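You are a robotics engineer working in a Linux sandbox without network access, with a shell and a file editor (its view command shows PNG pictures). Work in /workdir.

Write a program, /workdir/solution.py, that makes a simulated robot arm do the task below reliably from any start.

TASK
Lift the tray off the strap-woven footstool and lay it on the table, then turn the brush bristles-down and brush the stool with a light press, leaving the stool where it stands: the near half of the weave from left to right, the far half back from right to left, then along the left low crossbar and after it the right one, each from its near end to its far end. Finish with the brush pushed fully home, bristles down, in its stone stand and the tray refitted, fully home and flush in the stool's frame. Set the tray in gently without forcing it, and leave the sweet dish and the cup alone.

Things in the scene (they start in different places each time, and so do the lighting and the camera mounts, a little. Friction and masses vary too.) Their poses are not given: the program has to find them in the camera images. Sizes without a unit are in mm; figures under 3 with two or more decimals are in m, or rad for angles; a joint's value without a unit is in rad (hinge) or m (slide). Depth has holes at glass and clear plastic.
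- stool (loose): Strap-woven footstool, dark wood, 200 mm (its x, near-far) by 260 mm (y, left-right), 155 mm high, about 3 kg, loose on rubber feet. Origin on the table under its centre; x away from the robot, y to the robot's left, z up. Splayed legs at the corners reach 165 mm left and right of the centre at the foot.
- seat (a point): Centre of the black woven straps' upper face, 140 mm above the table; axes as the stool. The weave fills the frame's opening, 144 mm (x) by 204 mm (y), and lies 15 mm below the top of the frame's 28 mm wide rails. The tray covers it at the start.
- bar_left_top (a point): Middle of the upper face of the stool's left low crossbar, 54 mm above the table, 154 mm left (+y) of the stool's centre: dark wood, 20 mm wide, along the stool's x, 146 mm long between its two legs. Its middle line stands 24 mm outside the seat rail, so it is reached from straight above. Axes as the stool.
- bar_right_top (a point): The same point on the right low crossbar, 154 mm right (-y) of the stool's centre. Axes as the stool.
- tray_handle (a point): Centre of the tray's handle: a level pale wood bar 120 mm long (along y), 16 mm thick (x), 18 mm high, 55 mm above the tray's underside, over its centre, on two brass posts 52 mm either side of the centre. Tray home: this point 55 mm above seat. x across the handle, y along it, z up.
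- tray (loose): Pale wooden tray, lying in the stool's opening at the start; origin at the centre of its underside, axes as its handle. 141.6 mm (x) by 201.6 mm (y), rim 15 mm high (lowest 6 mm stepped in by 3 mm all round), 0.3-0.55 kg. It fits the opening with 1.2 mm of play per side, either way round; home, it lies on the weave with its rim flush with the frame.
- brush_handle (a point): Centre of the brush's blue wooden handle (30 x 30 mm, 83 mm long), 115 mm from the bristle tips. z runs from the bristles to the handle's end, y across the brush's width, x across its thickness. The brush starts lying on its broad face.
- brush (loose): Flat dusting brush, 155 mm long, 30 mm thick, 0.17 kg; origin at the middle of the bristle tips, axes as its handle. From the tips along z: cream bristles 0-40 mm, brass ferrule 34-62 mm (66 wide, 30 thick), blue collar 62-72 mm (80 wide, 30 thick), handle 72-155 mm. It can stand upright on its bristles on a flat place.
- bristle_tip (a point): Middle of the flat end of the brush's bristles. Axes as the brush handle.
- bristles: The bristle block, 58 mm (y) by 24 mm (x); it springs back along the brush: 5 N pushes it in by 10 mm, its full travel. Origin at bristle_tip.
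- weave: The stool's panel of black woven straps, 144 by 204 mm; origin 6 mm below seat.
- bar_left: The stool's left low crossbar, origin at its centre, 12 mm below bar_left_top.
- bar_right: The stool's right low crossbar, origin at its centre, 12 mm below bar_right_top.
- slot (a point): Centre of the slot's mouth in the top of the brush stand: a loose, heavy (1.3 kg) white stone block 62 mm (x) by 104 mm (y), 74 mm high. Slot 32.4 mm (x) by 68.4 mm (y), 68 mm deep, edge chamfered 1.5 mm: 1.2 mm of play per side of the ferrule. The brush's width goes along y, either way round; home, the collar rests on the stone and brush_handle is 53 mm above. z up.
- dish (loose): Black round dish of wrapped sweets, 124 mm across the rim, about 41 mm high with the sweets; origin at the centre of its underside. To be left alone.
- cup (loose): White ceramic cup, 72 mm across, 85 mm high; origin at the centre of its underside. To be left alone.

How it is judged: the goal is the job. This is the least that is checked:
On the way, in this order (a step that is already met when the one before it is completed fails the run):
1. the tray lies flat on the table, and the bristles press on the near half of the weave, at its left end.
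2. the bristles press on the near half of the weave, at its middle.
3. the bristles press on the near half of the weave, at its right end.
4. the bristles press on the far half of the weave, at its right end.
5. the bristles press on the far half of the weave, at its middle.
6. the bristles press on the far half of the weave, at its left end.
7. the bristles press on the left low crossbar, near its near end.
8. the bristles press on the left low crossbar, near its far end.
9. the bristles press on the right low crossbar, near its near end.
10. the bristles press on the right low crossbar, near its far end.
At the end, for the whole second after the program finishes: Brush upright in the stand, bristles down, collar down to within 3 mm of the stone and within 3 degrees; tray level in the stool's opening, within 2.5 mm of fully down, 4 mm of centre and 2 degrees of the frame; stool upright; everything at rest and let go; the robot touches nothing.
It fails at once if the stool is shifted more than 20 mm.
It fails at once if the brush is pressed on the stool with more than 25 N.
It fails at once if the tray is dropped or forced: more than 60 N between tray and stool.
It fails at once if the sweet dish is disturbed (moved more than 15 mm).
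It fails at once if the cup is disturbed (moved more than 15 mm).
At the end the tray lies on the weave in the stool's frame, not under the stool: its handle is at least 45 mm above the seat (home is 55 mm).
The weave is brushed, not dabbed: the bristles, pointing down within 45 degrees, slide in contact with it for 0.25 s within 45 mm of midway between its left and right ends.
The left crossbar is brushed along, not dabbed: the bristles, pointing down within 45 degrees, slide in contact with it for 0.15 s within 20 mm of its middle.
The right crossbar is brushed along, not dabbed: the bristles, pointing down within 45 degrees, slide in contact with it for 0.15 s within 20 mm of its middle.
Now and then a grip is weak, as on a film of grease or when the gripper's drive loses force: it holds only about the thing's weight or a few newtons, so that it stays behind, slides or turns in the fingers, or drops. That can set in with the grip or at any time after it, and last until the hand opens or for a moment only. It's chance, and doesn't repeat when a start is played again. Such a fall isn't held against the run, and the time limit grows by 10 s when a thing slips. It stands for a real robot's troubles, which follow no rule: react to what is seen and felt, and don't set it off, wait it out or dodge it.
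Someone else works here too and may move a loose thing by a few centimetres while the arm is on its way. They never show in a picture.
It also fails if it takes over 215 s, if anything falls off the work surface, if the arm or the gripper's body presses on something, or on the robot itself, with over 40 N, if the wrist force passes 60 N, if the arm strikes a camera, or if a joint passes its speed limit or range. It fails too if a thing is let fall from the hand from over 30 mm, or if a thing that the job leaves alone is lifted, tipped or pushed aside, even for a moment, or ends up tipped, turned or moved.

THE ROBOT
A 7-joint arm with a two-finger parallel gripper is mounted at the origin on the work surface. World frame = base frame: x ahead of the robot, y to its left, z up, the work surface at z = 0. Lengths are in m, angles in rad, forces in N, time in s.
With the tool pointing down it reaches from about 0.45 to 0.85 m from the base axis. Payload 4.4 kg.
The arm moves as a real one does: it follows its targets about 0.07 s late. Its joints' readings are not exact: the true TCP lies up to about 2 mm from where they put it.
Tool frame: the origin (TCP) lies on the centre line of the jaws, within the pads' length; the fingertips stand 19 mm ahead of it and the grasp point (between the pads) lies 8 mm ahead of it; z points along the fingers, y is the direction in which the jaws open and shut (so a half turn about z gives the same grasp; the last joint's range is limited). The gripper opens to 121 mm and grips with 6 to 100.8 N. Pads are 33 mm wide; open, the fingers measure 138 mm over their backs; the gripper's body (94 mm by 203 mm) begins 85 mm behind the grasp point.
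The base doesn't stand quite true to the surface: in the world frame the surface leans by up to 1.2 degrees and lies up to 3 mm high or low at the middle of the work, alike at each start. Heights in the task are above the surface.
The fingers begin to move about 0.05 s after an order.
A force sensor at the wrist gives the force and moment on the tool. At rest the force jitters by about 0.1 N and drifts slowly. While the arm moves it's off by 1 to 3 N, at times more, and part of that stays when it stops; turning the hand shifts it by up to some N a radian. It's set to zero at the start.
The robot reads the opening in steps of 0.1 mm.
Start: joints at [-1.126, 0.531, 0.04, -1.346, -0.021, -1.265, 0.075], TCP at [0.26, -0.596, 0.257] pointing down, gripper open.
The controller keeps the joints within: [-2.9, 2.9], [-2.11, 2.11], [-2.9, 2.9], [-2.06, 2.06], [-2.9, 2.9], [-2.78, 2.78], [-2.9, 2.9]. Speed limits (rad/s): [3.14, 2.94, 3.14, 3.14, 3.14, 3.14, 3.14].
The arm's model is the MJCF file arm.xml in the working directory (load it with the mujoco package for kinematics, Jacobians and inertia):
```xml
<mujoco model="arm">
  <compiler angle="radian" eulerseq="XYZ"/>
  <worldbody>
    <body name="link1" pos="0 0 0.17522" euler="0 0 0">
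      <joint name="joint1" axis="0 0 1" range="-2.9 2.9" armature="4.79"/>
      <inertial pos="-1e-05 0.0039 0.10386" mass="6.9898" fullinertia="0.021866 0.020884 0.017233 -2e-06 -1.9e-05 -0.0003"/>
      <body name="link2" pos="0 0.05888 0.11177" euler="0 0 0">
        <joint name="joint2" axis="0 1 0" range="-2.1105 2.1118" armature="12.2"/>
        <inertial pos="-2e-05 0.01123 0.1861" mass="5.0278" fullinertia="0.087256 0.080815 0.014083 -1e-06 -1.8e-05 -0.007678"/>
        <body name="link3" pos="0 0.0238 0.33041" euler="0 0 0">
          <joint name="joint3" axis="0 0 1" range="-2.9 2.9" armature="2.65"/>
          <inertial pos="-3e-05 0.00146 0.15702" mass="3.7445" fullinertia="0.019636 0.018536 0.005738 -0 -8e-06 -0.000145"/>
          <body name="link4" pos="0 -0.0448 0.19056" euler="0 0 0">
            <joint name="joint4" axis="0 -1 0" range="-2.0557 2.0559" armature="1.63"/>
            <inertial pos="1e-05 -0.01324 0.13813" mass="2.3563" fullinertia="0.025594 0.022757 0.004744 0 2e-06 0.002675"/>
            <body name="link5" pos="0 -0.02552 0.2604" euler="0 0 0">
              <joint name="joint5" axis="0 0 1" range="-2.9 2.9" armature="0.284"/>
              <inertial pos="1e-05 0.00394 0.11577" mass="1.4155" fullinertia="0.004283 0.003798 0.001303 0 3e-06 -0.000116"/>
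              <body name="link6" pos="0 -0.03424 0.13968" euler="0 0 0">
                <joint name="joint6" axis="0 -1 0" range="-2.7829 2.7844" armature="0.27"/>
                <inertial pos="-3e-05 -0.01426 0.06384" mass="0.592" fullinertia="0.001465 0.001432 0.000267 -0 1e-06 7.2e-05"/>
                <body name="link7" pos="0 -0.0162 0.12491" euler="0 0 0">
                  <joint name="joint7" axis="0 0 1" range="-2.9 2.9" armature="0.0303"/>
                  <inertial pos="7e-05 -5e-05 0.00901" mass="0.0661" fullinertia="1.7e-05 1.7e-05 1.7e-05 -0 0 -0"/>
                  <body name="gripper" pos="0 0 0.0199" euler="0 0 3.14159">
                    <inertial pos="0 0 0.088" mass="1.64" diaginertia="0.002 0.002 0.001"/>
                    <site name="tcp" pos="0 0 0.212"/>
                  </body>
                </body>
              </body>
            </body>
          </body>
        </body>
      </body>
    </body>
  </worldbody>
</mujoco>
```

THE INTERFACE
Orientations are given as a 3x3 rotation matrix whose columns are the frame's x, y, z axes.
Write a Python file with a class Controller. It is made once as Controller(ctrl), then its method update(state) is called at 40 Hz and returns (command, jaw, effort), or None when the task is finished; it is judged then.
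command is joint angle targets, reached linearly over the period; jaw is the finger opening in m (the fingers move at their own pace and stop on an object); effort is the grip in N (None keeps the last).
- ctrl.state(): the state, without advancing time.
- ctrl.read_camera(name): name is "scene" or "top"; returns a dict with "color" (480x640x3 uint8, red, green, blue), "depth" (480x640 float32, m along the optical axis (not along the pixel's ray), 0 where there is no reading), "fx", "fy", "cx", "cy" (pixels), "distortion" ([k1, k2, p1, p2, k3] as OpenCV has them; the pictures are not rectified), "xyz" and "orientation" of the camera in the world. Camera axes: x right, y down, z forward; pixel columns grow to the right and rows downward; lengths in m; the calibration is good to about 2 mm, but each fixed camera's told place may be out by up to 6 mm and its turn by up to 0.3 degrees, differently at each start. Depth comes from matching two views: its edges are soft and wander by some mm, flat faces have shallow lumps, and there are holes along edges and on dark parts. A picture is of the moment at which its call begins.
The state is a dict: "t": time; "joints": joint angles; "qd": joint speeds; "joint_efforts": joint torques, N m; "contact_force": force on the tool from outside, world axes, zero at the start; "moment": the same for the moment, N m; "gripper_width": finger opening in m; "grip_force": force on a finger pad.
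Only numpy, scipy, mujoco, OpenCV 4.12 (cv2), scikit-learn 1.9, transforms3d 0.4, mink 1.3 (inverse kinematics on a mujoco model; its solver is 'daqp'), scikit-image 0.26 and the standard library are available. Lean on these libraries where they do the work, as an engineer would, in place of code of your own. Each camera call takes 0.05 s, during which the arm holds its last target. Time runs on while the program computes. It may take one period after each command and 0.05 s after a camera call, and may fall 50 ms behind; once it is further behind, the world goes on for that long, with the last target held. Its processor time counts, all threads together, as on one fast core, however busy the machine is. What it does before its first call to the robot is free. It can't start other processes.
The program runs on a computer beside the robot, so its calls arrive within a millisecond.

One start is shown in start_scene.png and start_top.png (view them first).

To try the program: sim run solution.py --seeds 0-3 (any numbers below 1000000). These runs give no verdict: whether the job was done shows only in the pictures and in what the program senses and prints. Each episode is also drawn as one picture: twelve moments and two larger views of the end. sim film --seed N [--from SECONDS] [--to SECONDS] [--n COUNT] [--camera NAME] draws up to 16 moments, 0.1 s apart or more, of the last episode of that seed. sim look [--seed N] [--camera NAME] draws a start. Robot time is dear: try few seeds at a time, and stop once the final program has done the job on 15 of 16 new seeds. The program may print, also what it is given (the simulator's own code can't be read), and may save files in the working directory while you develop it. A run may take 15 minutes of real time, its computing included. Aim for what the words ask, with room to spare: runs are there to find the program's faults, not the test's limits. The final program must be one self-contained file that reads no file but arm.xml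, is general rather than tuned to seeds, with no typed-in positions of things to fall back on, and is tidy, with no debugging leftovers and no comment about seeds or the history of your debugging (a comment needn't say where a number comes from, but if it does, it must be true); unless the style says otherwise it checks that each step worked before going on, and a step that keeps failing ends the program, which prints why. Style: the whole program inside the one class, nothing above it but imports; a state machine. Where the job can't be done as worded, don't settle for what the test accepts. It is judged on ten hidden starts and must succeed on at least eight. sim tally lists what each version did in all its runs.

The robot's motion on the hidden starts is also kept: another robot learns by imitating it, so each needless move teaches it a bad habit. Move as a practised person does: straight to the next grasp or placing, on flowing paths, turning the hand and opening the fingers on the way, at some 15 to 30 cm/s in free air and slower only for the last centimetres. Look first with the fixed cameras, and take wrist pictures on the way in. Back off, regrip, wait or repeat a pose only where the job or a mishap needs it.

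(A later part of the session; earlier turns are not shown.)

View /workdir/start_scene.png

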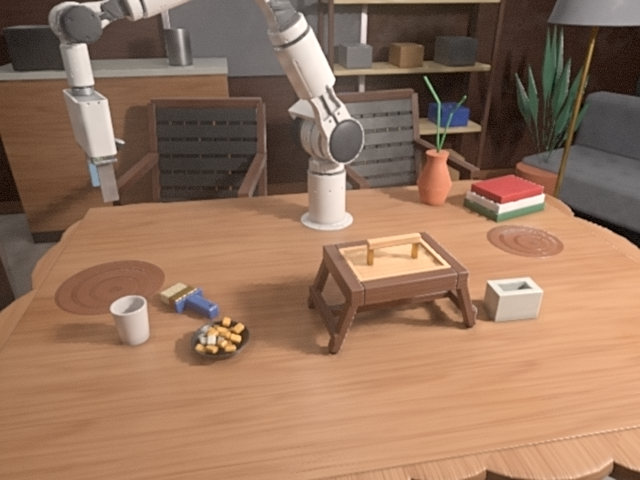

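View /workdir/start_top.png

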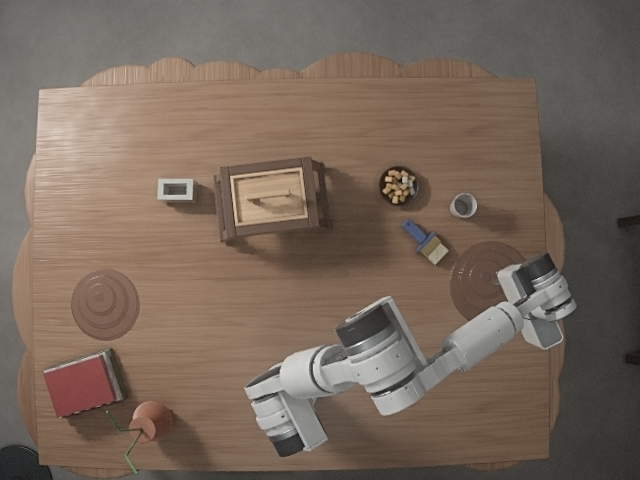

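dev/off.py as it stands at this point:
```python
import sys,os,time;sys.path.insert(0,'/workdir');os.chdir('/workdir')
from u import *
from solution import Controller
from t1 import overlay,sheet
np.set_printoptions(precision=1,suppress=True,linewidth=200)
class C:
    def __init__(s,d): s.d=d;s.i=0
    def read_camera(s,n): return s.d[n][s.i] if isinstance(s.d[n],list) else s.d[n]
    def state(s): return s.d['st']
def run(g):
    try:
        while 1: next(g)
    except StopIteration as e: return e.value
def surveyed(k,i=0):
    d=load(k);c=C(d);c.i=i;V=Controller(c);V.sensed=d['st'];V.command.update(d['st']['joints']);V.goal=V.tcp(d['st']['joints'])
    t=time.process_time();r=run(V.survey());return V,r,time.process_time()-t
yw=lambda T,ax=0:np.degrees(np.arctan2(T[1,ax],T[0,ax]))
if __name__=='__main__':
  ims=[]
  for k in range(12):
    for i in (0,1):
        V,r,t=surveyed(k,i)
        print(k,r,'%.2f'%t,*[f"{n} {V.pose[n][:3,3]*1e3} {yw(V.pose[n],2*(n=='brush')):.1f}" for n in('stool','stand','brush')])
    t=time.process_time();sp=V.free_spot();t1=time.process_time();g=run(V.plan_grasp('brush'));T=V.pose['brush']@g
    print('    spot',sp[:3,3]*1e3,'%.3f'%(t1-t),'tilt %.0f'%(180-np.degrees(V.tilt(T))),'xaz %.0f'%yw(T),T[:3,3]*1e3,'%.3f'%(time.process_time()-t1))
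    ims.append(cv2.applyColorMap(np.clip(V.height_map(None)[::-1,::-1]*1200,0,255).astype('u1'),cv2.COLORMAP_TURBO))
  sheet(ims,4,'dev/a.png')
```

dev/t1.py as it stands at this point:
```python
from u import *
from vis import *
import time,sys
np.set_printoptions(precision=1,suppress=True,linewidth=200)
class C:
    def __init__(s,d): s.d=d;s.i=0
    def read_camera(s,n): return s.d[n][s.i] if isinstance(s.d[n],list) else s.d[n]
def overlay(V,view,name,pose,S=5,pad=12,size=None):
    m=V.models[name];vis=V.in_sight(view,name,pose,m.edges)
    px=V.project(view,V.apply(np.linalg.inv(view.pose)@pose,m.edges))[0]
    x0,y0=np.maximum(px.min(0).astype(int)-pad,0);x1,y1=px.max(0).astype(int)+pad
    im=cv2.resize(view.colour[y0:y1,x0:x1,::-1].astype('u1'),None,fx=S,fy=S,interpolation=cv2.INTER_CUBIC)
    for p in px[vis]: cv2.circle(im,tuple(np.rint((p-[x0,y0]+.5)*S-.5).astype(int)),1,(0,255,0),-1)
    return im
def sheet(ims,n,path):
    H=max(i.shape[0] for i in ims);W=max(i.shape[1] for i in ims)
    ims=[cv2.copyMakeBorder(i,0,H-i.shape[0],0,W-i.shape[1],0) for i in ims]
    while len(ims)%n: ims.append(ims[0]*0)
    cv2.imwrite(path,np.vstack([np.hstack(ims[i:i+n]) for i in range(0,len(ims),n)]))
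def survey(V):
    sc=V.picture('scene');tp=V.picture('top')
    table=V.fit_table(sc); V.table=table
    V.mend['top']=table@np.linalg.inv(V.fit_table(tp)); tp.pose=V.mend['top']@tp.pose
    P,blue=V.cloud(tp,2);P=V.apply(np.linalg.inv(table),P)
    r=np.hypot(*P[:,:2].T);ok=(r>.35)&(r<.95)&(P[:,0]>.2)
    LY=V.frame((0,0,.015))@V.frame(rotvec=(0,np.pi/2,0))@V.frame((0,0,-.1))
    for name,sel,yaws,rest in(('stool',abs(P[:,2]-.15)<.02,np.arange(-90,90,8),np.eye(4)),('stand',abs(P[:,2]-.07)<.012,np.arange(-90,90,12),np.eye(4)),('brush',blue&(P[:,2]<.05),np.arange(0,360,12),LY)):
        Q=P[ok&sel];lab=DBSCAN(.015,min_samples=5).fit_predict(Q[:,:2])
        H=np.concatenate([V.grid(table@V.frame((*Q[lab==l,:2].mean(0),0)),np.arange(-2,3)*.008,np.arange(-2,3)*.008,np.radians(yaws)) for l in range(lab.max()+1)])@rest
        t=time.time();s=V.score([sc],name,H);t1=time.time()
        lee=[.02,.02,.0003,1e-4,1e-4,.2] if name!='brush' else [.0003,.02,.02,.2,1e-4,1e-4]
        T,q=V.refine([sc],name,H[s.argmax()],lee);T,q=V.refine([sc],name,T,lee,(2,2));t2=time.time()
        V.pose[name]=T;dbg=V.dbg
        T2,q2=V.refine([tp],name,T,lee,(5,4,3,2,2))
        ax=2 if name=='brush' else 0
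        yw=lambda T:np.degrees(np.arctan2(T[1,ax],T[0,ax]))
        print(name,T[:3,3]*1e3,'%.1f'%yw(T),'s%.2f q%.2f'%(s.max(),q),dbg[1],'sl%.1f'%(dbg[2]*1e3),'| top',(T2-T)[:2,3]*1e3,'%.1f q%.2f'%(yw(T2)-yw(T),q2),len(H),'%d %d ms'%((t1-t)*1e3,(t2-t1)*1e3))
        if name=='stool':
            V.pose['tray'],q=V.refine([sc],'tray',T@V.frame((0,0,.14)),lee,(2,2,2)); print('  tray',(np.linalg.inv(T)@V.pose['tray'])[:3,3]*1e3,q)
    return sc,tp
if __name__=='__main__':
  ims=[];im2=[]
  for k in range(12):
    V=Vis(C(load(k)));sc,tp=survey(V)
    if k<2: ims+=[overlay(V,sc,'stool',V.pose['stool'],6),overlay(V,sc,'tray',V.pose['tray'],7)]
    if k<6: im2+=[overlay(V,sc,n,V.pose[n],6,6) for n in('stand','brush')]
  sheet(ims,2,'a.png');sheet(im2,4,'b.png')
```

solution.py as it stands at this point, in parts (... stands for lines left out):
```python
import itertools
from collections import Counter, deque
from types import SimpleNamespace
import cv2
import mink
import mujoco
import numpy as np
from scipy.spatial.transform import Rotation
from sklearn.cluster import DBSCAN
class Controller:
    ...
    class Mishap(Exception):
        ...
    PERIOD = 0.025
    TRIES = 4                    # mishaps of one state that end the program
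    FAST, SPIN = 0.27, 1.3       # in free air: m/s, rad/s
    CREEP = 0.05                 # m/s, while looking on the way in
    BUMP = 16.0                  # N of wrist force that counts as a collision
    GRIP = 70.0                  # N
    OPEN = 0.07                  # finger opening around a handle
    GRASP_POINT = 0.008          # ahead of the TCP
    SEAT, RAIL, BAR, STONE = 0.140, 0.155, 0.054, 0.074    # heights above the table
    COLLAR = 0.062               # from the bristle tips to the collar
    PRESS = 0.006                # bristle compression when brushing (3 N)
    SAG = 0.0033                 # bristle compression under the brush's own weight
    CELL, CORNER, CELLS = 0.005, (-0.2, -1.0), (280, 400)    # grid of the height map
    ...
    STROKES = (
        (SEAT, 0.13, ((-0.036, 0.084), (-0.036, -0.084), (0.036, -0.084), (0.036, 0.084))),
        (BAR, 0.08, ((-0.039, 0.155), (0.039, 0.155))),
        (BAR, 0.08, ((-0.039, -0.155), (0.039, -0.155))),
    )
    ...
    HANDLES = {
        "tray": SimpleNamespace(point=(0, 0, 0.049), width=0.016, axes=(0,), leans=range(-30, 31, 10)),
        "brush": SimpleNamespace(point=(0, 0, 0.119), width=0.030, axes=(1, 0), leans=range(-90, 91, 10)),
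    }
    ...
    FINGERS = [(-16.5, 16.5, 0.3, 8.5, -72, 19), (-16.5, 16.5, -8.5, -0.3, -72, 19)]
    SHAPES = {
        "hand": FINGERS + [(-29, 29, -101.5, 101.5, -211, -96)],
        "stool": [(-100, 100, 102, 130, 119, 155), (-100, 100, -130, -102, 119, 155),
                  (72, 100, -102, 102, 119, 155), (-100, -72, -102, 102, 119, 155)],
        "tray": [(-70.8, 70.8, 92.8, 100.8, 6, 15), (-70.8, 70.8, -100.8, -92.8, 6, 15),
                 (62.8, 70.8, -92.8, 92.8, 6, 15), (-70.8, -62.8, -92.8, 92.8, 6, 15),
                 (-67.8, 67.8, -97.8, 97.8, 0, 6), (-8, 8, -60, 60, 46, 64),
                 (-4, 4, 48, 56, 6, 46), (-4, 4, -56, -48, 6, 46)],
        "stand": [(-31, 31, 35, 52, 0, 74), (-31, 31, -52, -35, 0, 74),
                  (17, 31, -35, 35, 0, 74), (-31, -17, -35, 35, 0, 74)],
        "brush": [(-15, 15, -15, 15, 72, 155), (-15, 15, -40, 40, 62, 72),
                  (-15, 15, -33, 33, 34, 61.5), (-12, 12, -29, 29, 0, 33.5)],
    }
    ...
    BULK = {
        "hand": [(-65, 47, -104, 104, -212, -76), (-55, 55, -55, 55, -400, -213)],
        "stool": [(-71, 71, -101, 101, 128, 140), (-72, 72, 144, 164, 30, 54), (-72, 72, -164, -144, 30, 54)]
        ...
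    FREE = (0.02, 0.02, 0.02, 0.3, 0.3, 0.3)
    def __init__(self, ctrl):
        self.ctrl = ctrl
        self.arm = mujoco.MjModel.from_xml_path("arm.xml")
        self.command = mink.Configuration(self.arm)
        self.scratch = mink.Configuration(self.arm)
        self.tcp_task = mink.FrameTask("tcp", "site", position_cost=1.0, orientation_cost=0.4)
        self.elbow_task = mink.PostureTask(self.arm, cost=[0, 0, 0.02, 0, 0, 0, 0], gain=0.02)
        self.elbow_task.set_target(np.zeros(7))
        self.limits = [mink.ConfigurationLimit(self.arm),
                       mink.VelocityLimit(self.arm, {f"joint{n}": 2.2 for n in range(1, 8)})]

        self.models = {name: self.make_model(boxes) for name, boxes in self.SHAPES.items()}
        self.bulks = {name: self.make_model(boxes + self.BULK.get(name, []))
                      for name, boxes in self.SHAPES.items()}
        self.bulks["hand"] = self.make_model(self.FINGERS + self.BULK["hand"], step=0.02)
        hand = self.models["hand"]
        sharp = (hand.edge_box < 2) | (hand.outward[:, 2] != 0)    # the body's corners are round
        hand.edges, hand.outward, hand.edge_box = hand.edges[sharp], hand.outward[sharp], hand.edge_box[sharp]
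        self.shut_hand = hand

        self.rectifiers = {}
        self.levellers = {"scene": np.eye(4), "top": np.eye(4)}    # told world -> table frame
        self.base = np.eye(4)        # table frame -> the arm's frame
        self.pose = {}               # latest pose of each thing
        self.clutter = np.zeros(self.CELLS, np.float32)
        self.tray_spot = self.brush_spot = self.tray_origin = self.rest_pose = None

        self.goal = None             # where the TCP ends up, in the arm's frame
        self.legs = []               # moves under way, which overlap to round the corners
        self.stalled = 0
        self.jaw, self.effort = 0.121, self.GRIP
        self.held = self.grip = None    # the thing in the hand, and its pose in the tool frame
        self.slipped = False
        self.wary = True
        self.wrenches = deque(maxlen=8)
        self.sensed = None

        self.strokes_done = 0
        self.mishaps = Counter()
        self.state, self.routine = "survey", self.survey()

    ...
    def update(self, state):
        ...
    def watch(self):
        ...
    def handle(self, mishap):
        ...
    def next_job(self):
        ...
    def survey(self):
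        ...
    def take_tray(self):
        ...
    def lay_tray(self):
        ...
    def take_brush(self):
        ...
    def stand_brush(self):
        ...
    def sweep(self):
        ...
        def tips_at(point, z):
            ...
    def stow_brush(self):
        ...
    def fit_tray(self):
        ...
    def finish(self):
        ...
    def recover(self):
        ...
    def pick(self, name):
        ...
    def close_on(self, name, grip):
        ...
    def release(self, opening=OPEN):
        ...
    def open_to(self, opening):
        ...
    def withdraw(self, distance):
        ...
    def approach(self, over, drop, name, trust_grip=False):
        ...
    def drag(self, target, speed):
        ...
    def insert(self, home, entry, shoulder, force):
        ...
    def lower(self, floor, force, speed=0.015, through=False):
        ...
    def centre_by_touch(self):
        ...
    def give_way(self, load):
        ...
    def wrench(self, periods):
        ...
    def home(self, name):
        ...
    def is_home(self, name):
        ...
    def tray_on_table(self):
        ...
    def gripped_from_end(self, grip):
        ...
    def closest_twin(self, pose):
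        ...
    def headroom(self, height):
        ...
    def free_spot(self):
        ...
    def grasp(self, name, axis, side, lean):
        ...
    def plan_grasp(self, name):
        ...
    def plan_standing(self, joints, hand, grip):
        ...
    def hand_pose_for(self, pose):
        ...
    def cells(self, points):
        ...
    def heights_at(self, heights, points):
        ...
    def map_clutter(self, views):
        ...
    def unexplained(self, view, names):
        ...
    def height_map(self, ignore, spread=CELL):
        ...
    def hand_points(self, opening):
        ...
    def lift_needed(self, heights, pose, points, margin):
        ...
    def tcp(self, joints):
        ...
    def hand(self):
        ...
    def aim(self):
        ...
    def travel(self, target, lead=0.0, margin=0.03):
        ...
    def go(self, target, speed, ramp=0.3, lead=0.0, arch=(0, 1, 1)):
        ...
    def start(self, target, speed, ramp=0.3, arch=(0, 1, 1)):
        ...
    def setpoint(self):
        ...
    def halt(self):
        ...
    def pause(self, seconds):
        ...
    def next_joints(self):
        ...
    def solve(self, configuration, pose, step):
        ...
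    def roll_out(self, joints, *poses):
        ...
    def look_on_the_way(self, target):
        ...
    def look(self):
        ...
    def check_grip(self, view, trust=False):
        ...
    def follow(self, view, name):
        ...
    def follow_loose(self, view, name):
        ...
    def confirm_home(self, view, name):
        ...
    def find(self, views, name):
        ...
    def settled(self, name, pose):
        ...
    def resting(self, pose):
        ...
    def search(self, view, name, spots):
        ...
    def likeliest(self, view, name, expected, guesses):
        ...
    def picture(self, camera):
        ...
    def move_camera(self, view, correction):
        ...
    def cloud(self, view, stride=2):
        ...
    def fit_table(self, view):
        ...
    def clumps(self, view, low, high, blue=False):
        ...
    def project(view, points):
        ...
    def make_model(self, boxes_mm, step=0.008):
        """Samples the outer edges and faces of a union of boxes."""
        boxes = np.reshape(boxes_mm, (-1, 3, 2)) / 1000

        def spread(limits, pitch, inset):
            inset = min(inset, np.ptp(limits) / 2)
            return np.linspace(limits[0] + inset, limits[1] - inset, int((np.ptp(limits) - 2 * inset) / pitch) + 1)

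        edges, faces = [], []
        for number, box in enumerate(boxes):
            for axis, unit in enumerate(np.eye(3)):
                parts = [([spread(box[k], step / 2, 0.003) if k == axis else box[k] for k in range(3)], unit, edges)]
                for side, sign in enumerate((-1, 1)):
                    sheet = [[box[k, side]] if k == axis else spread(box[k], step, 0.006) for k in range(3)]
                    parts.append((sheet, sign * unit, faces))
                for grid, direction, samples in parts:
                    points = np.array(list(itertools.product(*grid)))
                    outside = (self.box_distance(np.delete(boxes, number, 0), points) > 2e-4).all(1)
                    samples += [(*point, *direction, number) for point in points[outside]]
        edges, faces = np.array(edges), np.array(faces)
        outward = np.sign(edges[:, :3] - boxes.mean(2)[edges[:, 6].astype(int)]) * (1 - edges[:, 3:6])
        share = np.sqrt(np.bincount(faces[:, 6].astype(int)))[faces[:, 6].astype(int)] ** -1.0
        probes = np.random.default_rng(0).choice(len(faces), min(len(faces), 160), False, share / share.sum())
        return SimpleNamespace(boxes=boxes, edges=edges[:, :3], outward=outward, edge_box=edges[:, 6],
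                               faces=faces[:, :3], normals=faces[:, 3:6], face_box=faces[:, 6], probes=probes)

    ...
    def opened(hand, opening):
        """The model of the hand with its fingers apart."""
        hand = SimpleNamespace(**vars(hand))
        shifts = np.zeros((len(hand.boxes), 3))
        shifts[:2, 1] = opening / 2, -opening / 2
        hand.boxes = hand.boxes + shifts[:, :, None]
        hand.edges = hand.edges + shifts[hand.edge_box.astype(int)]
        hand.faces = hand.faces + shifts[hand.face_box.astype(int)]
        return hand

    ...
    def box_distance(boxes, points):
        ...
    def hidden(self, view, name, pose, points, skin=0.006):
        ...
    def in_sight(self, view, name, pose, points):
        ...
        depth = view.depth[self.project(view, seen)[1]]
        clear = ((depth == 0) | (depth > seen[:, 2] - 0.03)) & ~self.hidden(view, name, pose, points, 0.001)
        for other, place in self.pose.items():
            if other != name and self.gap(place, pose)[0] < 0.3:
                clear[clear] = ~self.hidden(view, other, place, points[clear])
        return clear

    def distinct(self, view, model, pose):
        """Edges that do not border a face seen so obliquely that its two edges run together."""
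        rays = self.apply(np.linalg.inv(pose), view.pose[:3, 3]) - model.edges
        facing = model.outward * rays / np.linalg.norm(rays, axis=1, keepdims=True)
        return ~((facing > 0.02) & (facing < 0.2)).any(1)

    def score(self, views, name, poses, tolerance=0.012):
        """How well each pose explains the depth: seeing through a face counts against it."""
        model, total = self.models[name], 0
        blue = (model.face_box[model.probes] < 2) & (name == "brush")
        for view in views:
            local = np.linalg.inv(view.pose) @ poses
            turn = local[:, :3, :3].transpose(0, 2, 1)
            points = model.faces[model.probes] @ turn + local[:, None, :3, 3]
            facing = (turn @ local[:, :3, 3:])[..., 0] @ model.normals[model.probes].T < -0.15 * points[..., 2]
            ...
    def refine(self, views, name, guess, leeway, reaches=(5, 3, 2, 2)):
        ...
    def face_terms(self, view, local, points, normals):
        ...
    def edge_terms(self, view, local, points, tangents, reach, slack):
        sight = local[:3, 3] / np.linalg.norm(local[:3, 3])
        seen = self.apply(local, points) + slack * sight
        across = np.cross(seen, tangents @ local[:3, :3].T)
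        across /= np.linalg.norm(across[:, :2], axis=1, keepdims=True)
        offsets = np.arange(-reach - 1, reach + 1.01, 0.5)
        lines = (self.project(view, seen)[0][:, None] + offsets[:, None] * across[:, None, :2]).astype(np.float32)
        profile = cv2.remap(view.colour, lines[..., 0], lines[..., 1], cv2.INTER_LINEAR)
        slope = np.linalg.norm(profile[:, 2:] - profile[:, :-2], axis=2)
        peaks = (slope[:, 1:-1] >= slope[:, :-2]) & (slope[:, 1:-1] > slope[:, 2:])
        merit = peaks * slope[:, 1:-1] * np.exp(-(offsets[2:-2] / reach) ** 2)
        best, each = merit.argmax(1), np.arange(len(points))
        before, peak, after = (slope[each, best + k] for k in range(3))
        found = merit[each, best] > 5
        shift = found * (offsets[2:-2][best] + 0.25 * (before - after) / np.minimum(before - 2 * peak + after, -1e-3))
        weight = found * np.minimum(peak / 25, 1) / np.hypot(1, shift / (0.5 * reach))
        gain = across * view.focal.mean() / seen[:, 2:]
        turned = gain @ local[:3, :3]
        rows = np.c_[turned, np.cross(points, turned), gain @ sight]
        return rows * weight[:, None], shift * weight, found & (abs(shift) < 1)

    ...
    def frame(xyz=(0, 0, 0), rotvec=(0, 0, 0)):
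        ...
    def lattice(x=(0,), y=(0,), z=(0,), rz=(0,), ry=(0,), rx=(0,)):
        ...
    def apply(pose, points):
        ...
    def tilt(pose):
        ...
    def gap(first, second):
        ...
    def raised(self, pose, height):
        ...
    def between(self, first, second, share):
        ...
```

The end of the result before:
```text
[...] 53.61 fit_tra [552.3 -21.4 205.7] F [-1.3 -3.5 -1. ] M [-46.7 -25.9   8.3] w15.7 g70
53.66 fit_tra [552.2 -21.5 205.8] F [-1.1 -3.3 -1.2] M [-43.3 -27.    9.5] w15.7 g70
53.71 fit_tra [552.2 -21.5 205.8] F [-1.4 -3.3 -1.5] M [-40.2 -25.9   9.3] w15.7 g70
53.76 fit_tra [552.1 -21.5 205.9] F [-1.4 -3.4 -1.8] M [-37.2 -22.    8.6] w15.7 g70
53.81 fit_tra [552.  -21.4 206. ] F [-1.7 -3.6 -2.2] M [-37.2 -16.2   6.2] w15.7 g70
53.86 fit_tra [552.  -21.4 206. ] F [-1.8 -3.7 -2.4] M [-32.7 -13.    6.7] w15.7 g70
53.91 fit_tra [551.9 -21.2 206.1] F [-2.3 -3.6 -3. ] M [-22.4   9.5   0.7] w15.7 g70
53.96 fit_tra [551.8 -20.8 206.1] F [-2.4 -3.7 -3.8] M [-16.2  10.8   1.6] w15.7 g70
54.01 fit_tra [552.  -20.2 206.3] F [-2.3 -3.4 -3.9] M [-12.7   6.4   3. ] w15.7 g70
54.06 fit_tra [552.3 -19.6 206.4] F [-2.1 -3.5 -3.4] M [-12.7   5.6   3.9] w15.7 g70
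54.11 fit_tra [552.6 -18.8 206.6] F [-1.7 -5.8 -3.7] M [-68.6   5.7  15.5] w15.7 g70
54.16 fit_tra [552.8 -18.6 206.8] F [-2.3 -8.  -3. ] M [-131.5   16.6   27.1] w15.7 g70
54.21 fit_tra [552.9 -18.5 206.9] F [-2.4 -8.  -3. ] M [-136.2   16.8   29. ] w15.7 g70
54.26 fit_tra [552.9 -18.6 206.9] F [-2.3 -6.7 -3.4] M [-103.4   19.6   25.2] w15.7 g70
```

```bash
cd /workdir/dev; cat > fr.py <<'E'
from off import *
def frames(r): return pickle.load(open(f'/workdir/logs/r{r}.pkl','rb'))[1]
def at(f):
    V=Controller(C({f['n']:f['raw'],'st':f['st']}));V.levellers=dict(f['lev']);V.base=f['base'].copy();V.pose=dict(f['pose']);V.held=f['held'];V.grip=f['grip'];V.sensed=f['st'];V.clutter=f['clutter']
    V.command.update(f['st']['joints']);V.goal=V.tcp(f['st']['joints']);return V
def ov(V,view,names,S=4,pad=10,box=None):
    pts=[]
    for n in names:
        m=V.models[n];pose=V.pose[n];vis=V.in_sight(view,n,pose,m.edges)&V.distinct(view,m,pose)
        px=V.project(view,V.apply(np.linalg.inv(view.pose)@pose,m.edges))[0];pts.append((px,vis))
    px=np.vstack([p for p,_ in pts]);x0,y0=np.maximum(px.min(0).astype(int)-pad,0);x1,y1=px.max(0).astype(int)+pad
    S=min(S,640/(y1-y0),520/(x1-x0))
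    im=cv2.resize(view.colour[y0:y1,x0:x1,::-1].astype('u1'),None,fx=S,fy=S,interpolation=cv2.INTER_CUBIC)
    for (px,vis),c in zip(pts,((0,255,0),(0,0,255),(255,255,0))):
        for p in px[vis]: cv2.circle(im,tuple(np.rint((p-[x0,y0]+.5)*S-.5).astype(int)),1,c,-1)
    return im
if __name__=='__main__':
    F=[f for f in frames(sys.argv[1]) if f['n']=='scene'];ims=[]
    for f,g in zip(F[1:],F[2:]+[F[-1]]):
        V=at(f);view=run(V.look());n=f['held'] or ('brush' if 'brush' in f['state'] else 'tray')
        if V.held:
            run(V.check_grip(view));print(f['state'],'grip',V.grip[:3,3]*1e3,np.degrees(V.tilt(V.grip)).round(1))
        elif f['state'].startswith('take'): run(V.follow_loose(view,n))
        im=ov(V,view,['hand',n]);cv2.putText(im,'%.1f %s'%(f['st']['t'],f['state']),(5,20),0,.6,(255,255,255),2);ims.append(im)
    sheet(ims[:16],4,'dev/a.png')
    D=[]
    for f in F:
        V=at(F[-1]);V.ctrl.d['scene']=f['raw'];v=V.picture('scene');u,w=np.meshgrid(np.arange(640),np.arange(480));r=np.dstack([(u-v.centre[0])/v.focal[0],(w-v.centre[1])/v.focal[1],u*0+1])
        h=V.apply(v.pose,r*v.depth[...,None])[...,2];h[(abs(h)>.012)|(v.depth==0)]=np.nan;D.append(h)
    h=np.nanmean(D,0);cv2.imwrite('dev/b.png',cv2.applyColorMap(np.clip(np.nan_to_num(h,nan=-1)/.004*127+127,0,255).astype('u1'),cv2.COLORMAP_TURBO))
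E
python fr.py 0 2>&1 | grep -v -i warn
```

View /workdir/dev/a.png

View /workdir/dev/b.png

```text
  h=np.nanmean(D,0);cv2.imwrite('dev/b.png',cv2.applyColorMap(np.clip(np.nan_to_num(h,nan=-1)/.004*127+127,0,255).astype('u1'),cv2.COLORMAP_TURBO))
lay_tray grip [ 0.7 -0.  57.6] 179.6
stand_brush grip [106.    0.   75.9] 122.1
sweep grip [  2.1   0.  129.4] 178.2
sweep grip [  1.6   0.  129.2] 177.7
sweep grip [ -1.9   0.  129.6] 178.1
stow_brush grip [  1.9   0.  127.4] 179.0
fit_tray grip [-1.5  0.  57.2] 179.7
```

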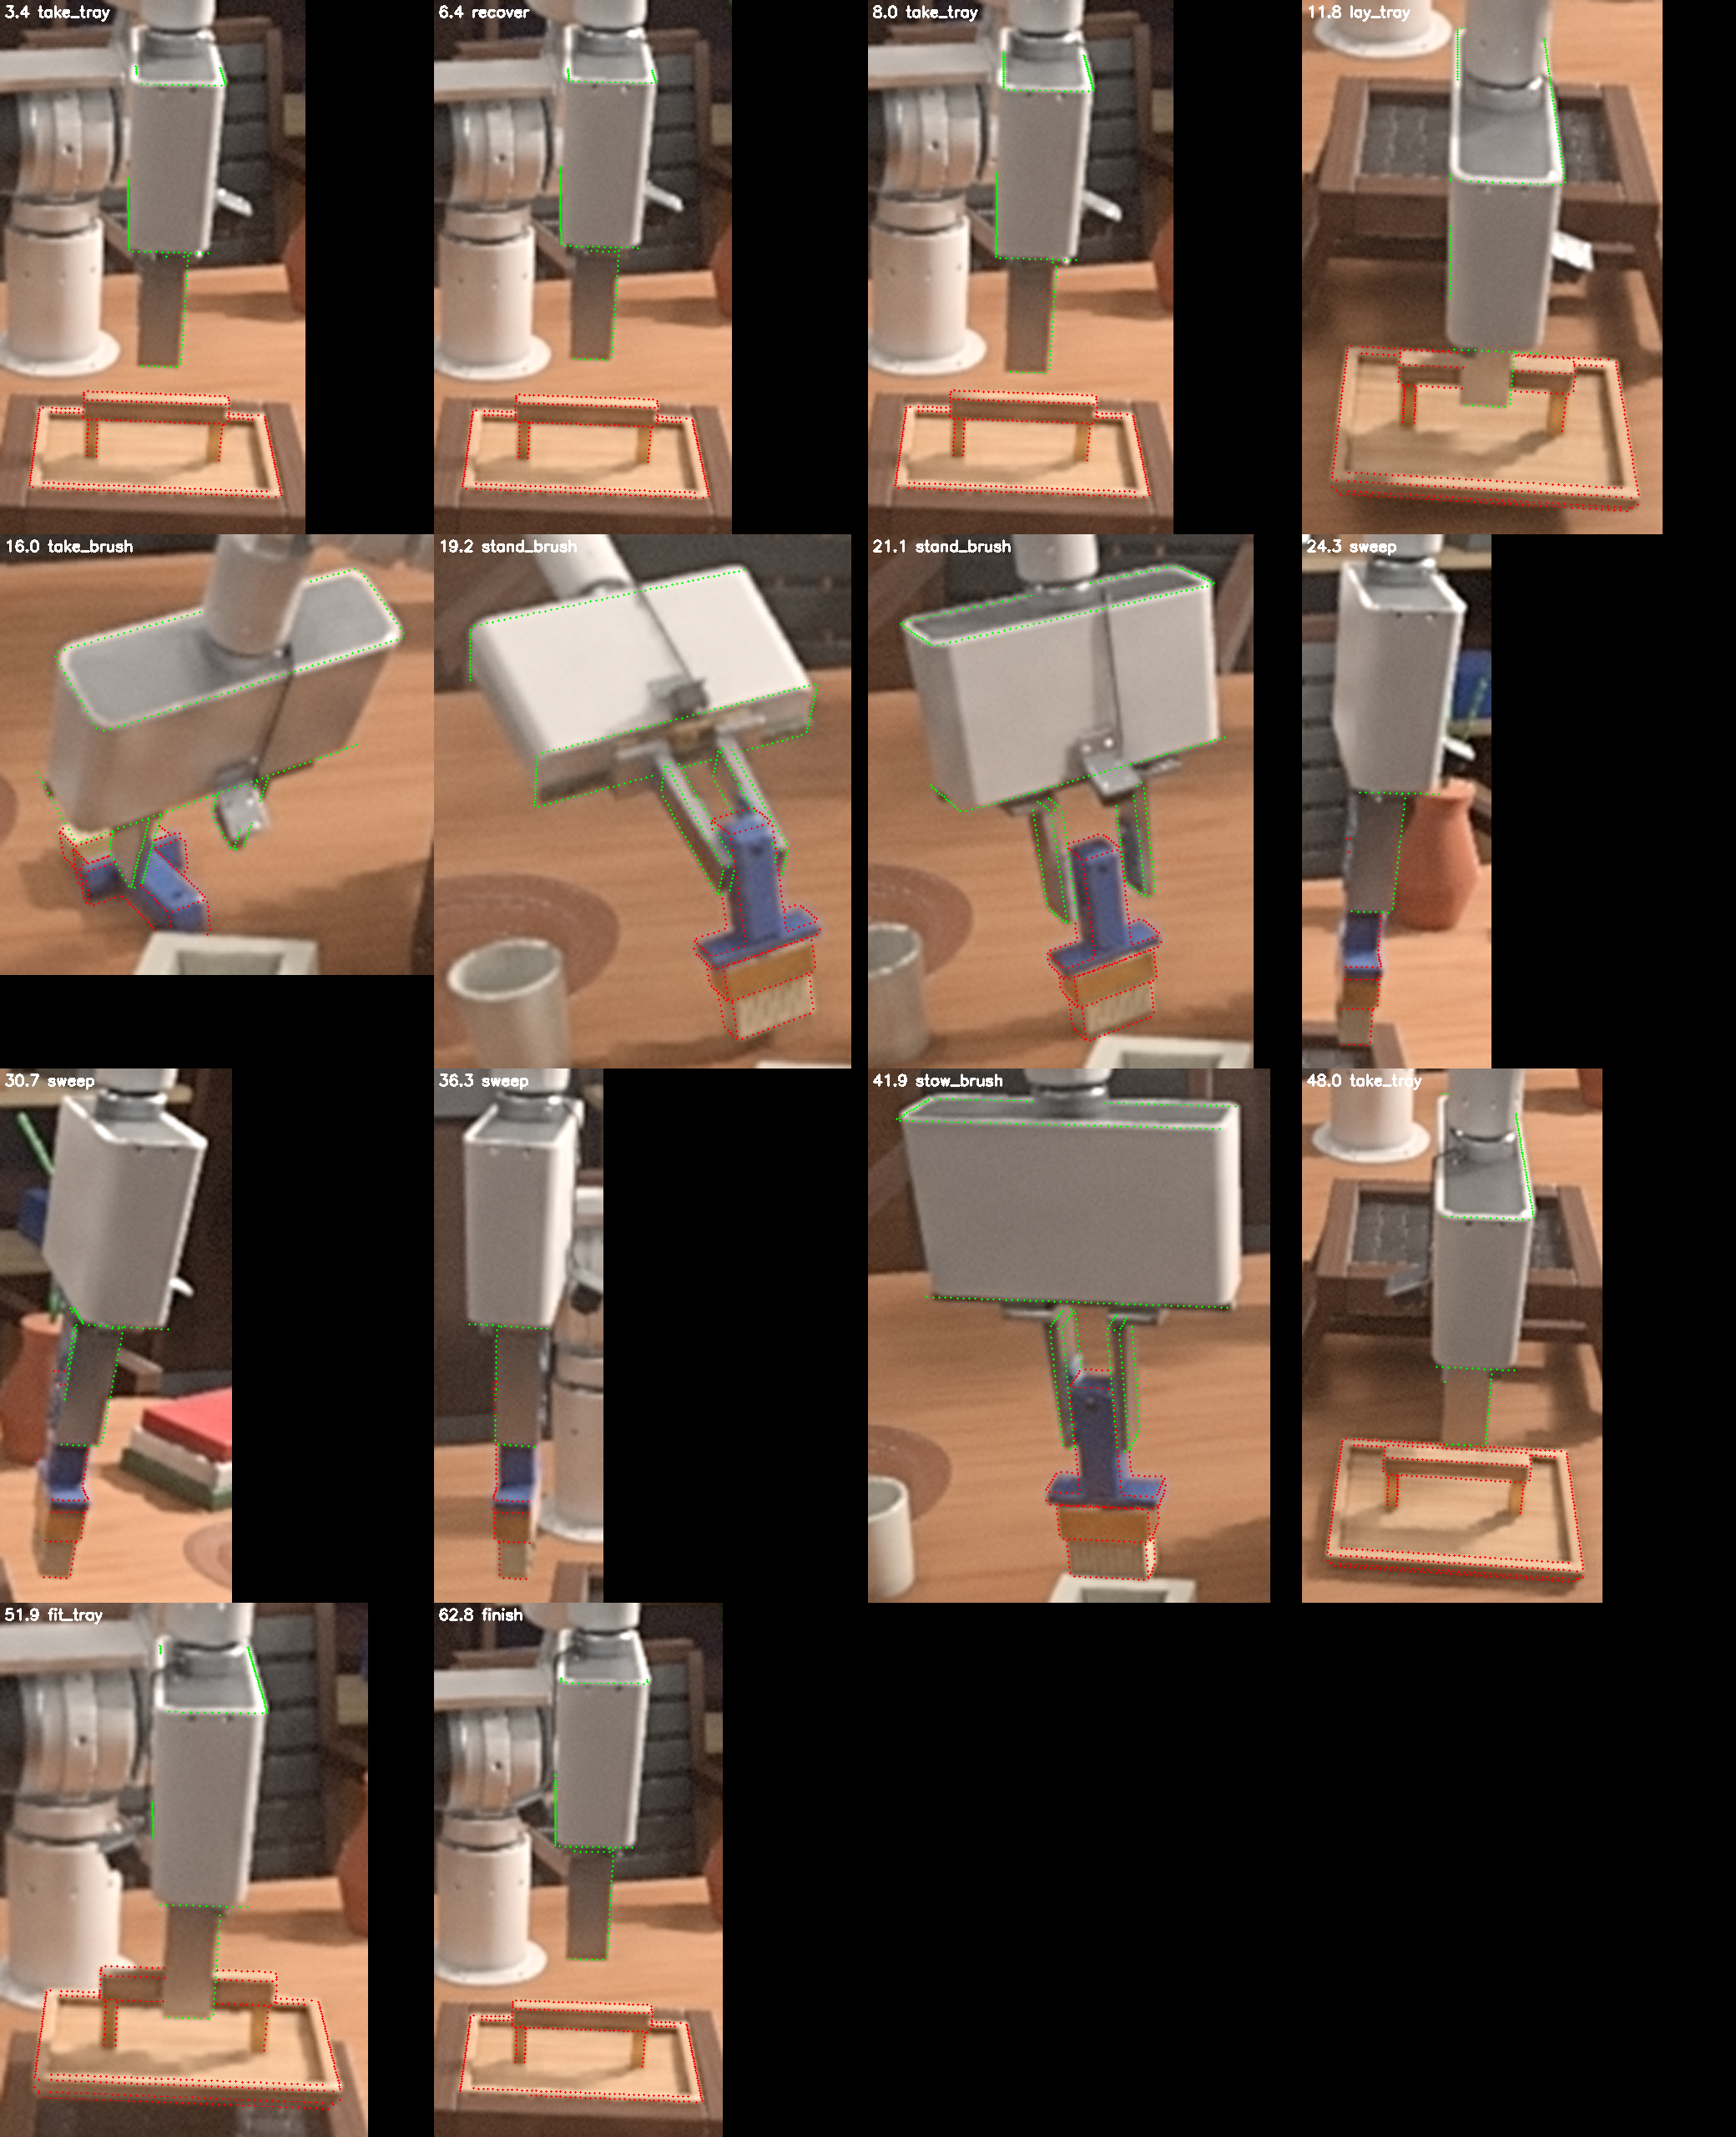

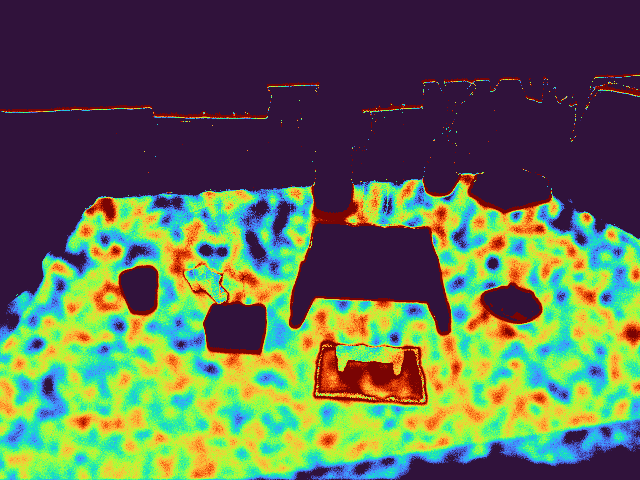

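```bash
cd /workdir; cat > dev/ed.py <<'E'
class Ed:
    def __init__(s): s.s=open('/workdir/solution.py').read()
    def rep(s,a,b):
        assert s.s.count(a)==1,(s.s.count(a),a)
        s.s=s.s.replace(a,b)
    def fn(s,name,new):
        import re
        i=s.s.index('    def %s('%name); m=re.compile(r'\n\n    (def |@|# ---)').search(s.s,i)
        j=m.start()+1 if m else len(s.s)
        s.s=s.s[:i]+(new.strip('\n')+'\n' if new.strip() else '')+s.s[j+(0 if new.strip() else 1):]
    def save(s): open('/workdir/solution.py','w').write(s.s)
E
cd dev; python - <<'E'
from ed import Ed
e=Ed()
e.fn('distinct','''
    def distinct(self, view, model, pose):
        """Edges that do not border a face seen so obliquely that its two edges blur together."""
        rays = self.apply(np.linalg.inv(pose), view.pose[:3, 3]) - model.edges
        ranges = np.linalg.norm(rays, axis=1, keepdims=True)
        facing = model.outward * rays / ranges
        sizes = np.ptp(model.boxes, axis=2)[model.edge_box] * abs(model.outward)
        pixels = facing * (sizes.sum(1, keepdims=True) - sizes) * view.focal.mean() / ranges
        return ~((facing < 0.25) & (pixels > 1) & (pixels < 4.5)).any(1)
''')
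e.rep('''        across /= np.linalg.norm(across[:, :2], axis=1, keepdims=True)
''','''        length = np.linalg.norm(across, axis=1) / np.linalg.norm(seen, axis=1)    # foreshortening
        across /= np.linalg.norm(across[:, :2], axis=1, keepdims=True)
''')
e.rep("weight = found * np.minimum(peak / 25, 1)","weight = found * length * np.minimum(peak / 25, 1)")
e.rep('''        outward = np.sign(edges[:, :3] - boxes.mean(2)[edges[:, 6].astype(int)]) * (1 - edges[:, 3:6])
        share = np.sqrt(np.bincount(faces[:, 6].astype(int)))[faces[:, 6].astype(int)] ** -1.0
''','''        edge_box, face_box = edges[:, 6].astype(int), faces[:, 6].astype(int)
        outward = np.sign(edges[:, :3] - boxes.mean(2)[edge_box]) * (1 - edges[:, 3:6])
        share = np.bincount(face_box)[face_box] ** -0.5    # small parts tell the most
''')
e.rep("edge_box=edges[:, 6],","edge_box=edge_box,");e.rep("face_box=faces[:, 6], probes","face_box=face_box, probes")
e.rep("hand.edge_box.astype(int)","hand.edge_box");e.rep("hand.face_box.astype(int)","hand.face_box")
e.save()
E
cat > o4.py <<'E'
from fr import *
R=[]
for k in range(12):
    V,r,t=surveyed(k);sc=V.picture('scene');S=V.pose['stool']
    T,q=V.refine([sc],'tray',V.pose['tray'],V.resting(S),(3,2,2,2));o=np.linalg.inv(S)@T
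    tp=V.picture('top');S2=V.refine([tp],'stool',S,V.resting(S),(3,2,2))[0];T2=V.refine([tp],'tray',V.raised(S2,.14),V.resting(S),(2,2,2))[0];o2=np.linalg.inv(S2)@T2
    N=V.pose['stand'];N2=V.refine([tp],'stand',N,V.resting(S),(3,2,2,2))[0]
    print(k,'%.0f'%yw(S),o[:2,3]*1e3,'%.1f q%.2f'%(yw(o),q),'top',o2[:2,3]*1e3,'%.1f'%yw(o2),'stand top-scene',(N2-N)[:2,3]*1e3,'%.1f'%(yw(N2)-yw(N)))
for f in [f for f in frames(0) if f['n']=='scene'][1:]:
    V=at(f);view=run(V.look());print(f['state'],(V.base-frames(0)[2]['base'])[:3,3]*1e3)
E
python o4.py
```

```text
0 -14 [1.8 0.8] -0.0 q0.82 top [-0.1 -0.3] 0.1 stand top-scene [-1.7 -1.5] -0.1
1 13 [-0.2 -0.3] 0.3 q0.84 top [0.9 0.3] 0.1 stand top-scene [ 2.7 -1.7] 0.9
2 -6 [ 2.5 -0.1] -0.1 q0.78 top [-0.2  0.4] -0.1 stand top-scene [-0.3 -1.9] -0.4
3 -12 [2.  0.8] 0.2 q0.83 top [-0.1 -0.1] -0.1 stand top-scene [-0.3 -2.6] -0.3
4 2 [ 2.5 -0.2] 0.1 q0.81 top [-0.6 -0.1] 0.1 stand top-scene [ 1.6 -0.4] 0.5
5 -12 [2.9 0.6] 0.5 q0.82 top [ 0.2 -0.6] 0.2 stand top-scene [ 1.8 -0.4] -0.3
6 -3 [-0.3  1. ] -0.3 q0.86 top [-1.5  0. ] 0.1 stand top-scene [-0.7  0.6] 0.0
7 -8 [3.1 0. ] 0.2 q0.84 top [ 0.3 -0.6] 0.3 stand top-scene [-0.  -2.7] 0.6
8 8 [1.  0.1] 0.1 q0.82 top [ 0.4 -0.5] 0.0 stand top-scene [ 0.8 -0.5] -0.1
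9 8 [ 0.7 -0.3] 0.1 q0.86 top [ 0.6 -0.3] 0.1 stand top-scene [ 2.3 -3.3] -1.0
10 -13 [2.  0.8] 0.2 q0.83 top [0.2 0.3] -0.1 stand top-scene [3.1 0.7] 0.1
11 -10 [4.7 0.4] 0.3 q0.77 top [-0.8  0. ] 0.1 stand top-scene [-0.4  1.5] -0.5
take_tray [ 2.2  1.2 -3.5]
recover [ 2.6  0.9 -2.9]
take_tray [ 2.6  0.9 -2.9]
lay_tray [ 0.7  0.5 -3.4]
take_brush [ 0.9  0.7 -2.8]
stand_brush [0.1 0.2 0.2]
stand_brush [ 2.5  0.4 -2.3]
sweep [ 1.7  0.6 -2.7]
sweep [ 1.5 -0.3 -2.6]
sweep [ 2.5 -1.4 -1.9]
stow_brush [ 1.5  2.1 -1.5]
take_tray [ 1.2  2.  -3.5]
fit_tray [ 1.7  0.8 -3.1]
finish [ 2.5  1.  -3.1]
```

```bash
cd /workdir/dev; cat > o5.py <<'E'
from fr import *
from collections import defaultdict
def resid(V,sc,n,P,R):
    m=V.models[n];L=np.linalg.inv(sc.pose)@P
    e=V.in_sight(sc,n,P,m.edges)&V.distinct(sc,m,P);f=V.in_sight(sc,n,P,m.faces)
    for key in set(map(tuple,np.c_[m.edge_box,m.outward][e].astype(int).tolist())):
        s=e&(np.c_[m.edge_box,m.outward]==key).all(1)
        if s.sum()<5: continue
        r,er,a=V.edge_terms(sc,L,m.edges[s],m.outward[s]==0,2,0)
        g=np.linalg.norm(r[:,:3],axis=1);ok=g>100
        if ok.sum()<4: continue
        d=r[ok,:3]/g[ok,None];d0=d.mean(0);ax=np.argmax(abs(d0))
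        R['e',key,'xyz'[ax]].append(np.median(er[ok]/g[ok])*np.sign(d0[ax])*1e3)
    for key in set(map(tuple,np.c_[m.face_box,m.normals][f].astype(int).tolist())):
        s=f&(np.c_[m.face_box,m.normals]==key).all(1);seen=V.apply(L,m.faces[s]);d=sc.depth[V.project(sc,seen)[1]]
        if (d>0).sum()>8: R['f',key,''].append(np.median((d-seen[:,2])[d>0])*1e3)
def show(R):
    for k in sorted(R):
        if len(R[k])>3: print('  ',k,len(R[k]),'%.1f +- %.1f'%(np.median(R[k]),np.std(R[k])))
if __name__=='__main__':
  RR={n:defaultdict(list) for n in('stool','tray','stand')}
  for k in range(12):
    V,r,t=surveyed(k);sc=V.picture('scene')
    for n in RR: resid(V,sc,n,V.pose[n],RR[n])
  for n in RR: print(n);show(RR[n])
E
python o5.py
```

```text
stool
   ('e', (0, -1, 0, 1), 'z') 12 -1.6 +- 0.7
   ('e', (0, 0, -1, 1), 'y') 5 0.1 +- 0.5
   ('e', (0, 0, 1, 1), 'y') 10 -2.6 +- 0.6
   ('e', (0, 1, 0, -1), 'z') 9 -1.0 +- 0.5
   ('e', (0, 1, 0, 1), 'z') 12 -0.8 +- 0.4
   ('e', (0, 1, 1, 0), 'y') 12 -1.8 +- 0.9
   ('e', (1, -1, -1, 0), 'y') 7 0.9 +- 0.4
   ('e', (1, -1, 0, 1), 'z') 12 -1.7 +- 0.6
   ('e', (1, 0, -1, -1), 'y') 5 -0.5 +- 0.7
   ('e', (1, 0, -1, 1), 'y') 9 1.0 +- 0.8
   ('e', (1, 0, 1, 1), 'y') 12 2.0 +- 0.8
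   ('e', (1, 1, -1, 0), 'y') 12 1.1 +- 1.4
   ('e', (1, 1, 0, -1), 'z') 9 -0.5 +- 1.0
   ('e', (1, 1, 0, 1), 'z') 12 -1.1 +- 0.5
   ('e', (2, -1, 0, 1), 'z') 12 -0.1 +- 0.4
   ('e', (2, 1, 0, -1), 'z') 12 -1.7 +- 0.4
   ('e', (2, 1, 0, 1), 'z') 12 -1.3 +- 0.4
   ('e', (3, -1, 0, 1), 'z') 12 -2.2 +- 0.8
   ('e', (3, 1, 0, 1), 'z') 12 0.5 +- 0.6
   ('f', (0, 0, 0, 1), '') 12 1.1 +- 2.0
   ('f', (0, 1, 0, 0), '') 11 2.6 +- 1.2
   ('f', (1, 0, -1, 0), '') 7 12.2 +- 10.3
   ('f', (1, 0, 0, 1), '') 12 2.6 +- 2.4
   ('f', (1, 0, 1, 0), '') 5 -9.8 +- 2.4
   ('f', (1, 1, 0, 0), '') 11 1.6 +- 1.5
   ('f', (2, 0, 0, 1), '') 12 1.1 +- 1.7
   ('f', (2, 1, 0, 0), '') 12 2.2 +- 1.0
   ('f', (3, 0, 0, 1), '') 12 4.1 +- 4.9
tray
   ('e', (0, 0, -1, 1), 'y') 10 0.4 +- 0.8
   ('e', (0, 0, 1, 1), 'y') 10 1.8 +- 0.7
   ('e', (1, 0, -1, 1), 'y') 12 1.0 +- 0.9
   ('e', (1, 0, 1, 1), 'y') 12 1.5 +- 1.0
   ('e', (2, -1, 0, 1), 'z') 12 0.3 +- 2.2
   ('e', (2, 1, 0, 1), 'z') 12 -0.4 +- 0.4
   ('e', (3, -1, 0, 1), 'z') 12 1.4 +- 0.6
   ('e', (3, 1, 0, 1), 'z') 12 -1.2 +- 0.5
   ('e', (5, -1, 0, 1), 'z') 12 -0.1 +- 0.6
   ('e', (5, 1, 0, -1), 'z') 12 -0.9 +- 1.9
   ('e', (5, 1, 0, 1), 'z') 12 -1.3 +- 0.6
   ('e', (6, -1, -1, 0), 'y') 12 -0.9 +- 0.8
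   ('e', (6, 1, -1, 0), 'y') 11 -1.9 +- 0.9
   ('e', (6, 1, 1, 0), 'y') 12 1.9 +- 0.7
   ('e', (7, -1, -1, 0), 'y') 12 -0.9 +- 0.9
   ('e', (7, 1, -1, 0), 'y') 12 -0.9 +- 0.8
   ('e', (7, 1, 1, 0), 'y') 12 2.1 +- 0.8
   ('f', (0, 0, -1, 0), '') 12 1.0 +- 2.9
   ('f', (0, 0, 0, 1), '') 12 1.2 +- 2.4
   ('f', (1, 0, 0, 1), '') 12 4.7 +- 2.9
   ('f', (1, 0, 1, 0), '') 5 1.7 +- 2.0
   ('f', (2, 0, 0, 1), '') 12 3.3 +- 3.4
   ('f', (4, 0, 0, 1), '') 12 -1.0 +- 1.4
   ('f', (5, 1, 0, 0), '') 12 7.7 +- 3.0
stand
   ('e', (0, 0, -1, 1), 'y') 7 -1.4 +- 0.5
   ('e', (0, 0, -1, 1), 'z') 4 -2.3 +- 0.0
   ('e', (0, 0, 1, 1), 'y') 7 0.5 +- 0.6
   ('e', (0, 0, 1, 1), 'z') 5 0.1 +- 0.4
   ('e', (0, 1, 1, 0), 'y') 9 -0.9 +- 0.8
   ('e', (1, -1, -1, 0), 'y') 4 0.9 +- 0.7
   ('e', (1, 0, -1, -1), 'y') 4 0.7 +- 0.9
   ('e', (1, 0, -1, 1), 'y') 6 -1.2 +- 0.2
   ('e', (1, 0, -1, 1), 'z') 4 -2.1 +- 0.2
   ('e', (1, 0, 1, 1), 'y') 8 0.1 +- 1.0
   ('e', (1, 0, 1, 1), 'z') 4 -0.2 +- 0.4
   ('e', (1, 1, -1, 0), 'y') 6 -0.1 +- 0.4
   ('e', (2, -1, 0, 1), 'z') 10 -0.1 +- 0.4
   ('e', (2, 1, 0, -1), 'z') 9 1.2 +- 0.7
   ('e', (2, 1, 0, 1), 'z') 10 -1.9 +- 0.6
   ('e', (3, -1, 0, 1), 'z') 12 -0.2 +- 0.5
   ('e', (3, 1, 0, 1), 'z') 11 -2.9 +- 0.9
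   ('f', (1, 0, -1, 0), '') 10 2.6 +- 2.8
   ('f', (2, 1, 0, 0), '') 12 0.7 +- 1.3
   ('f', (3, 1, 0, 0), '') 12 -2.4 +- 1.3
```

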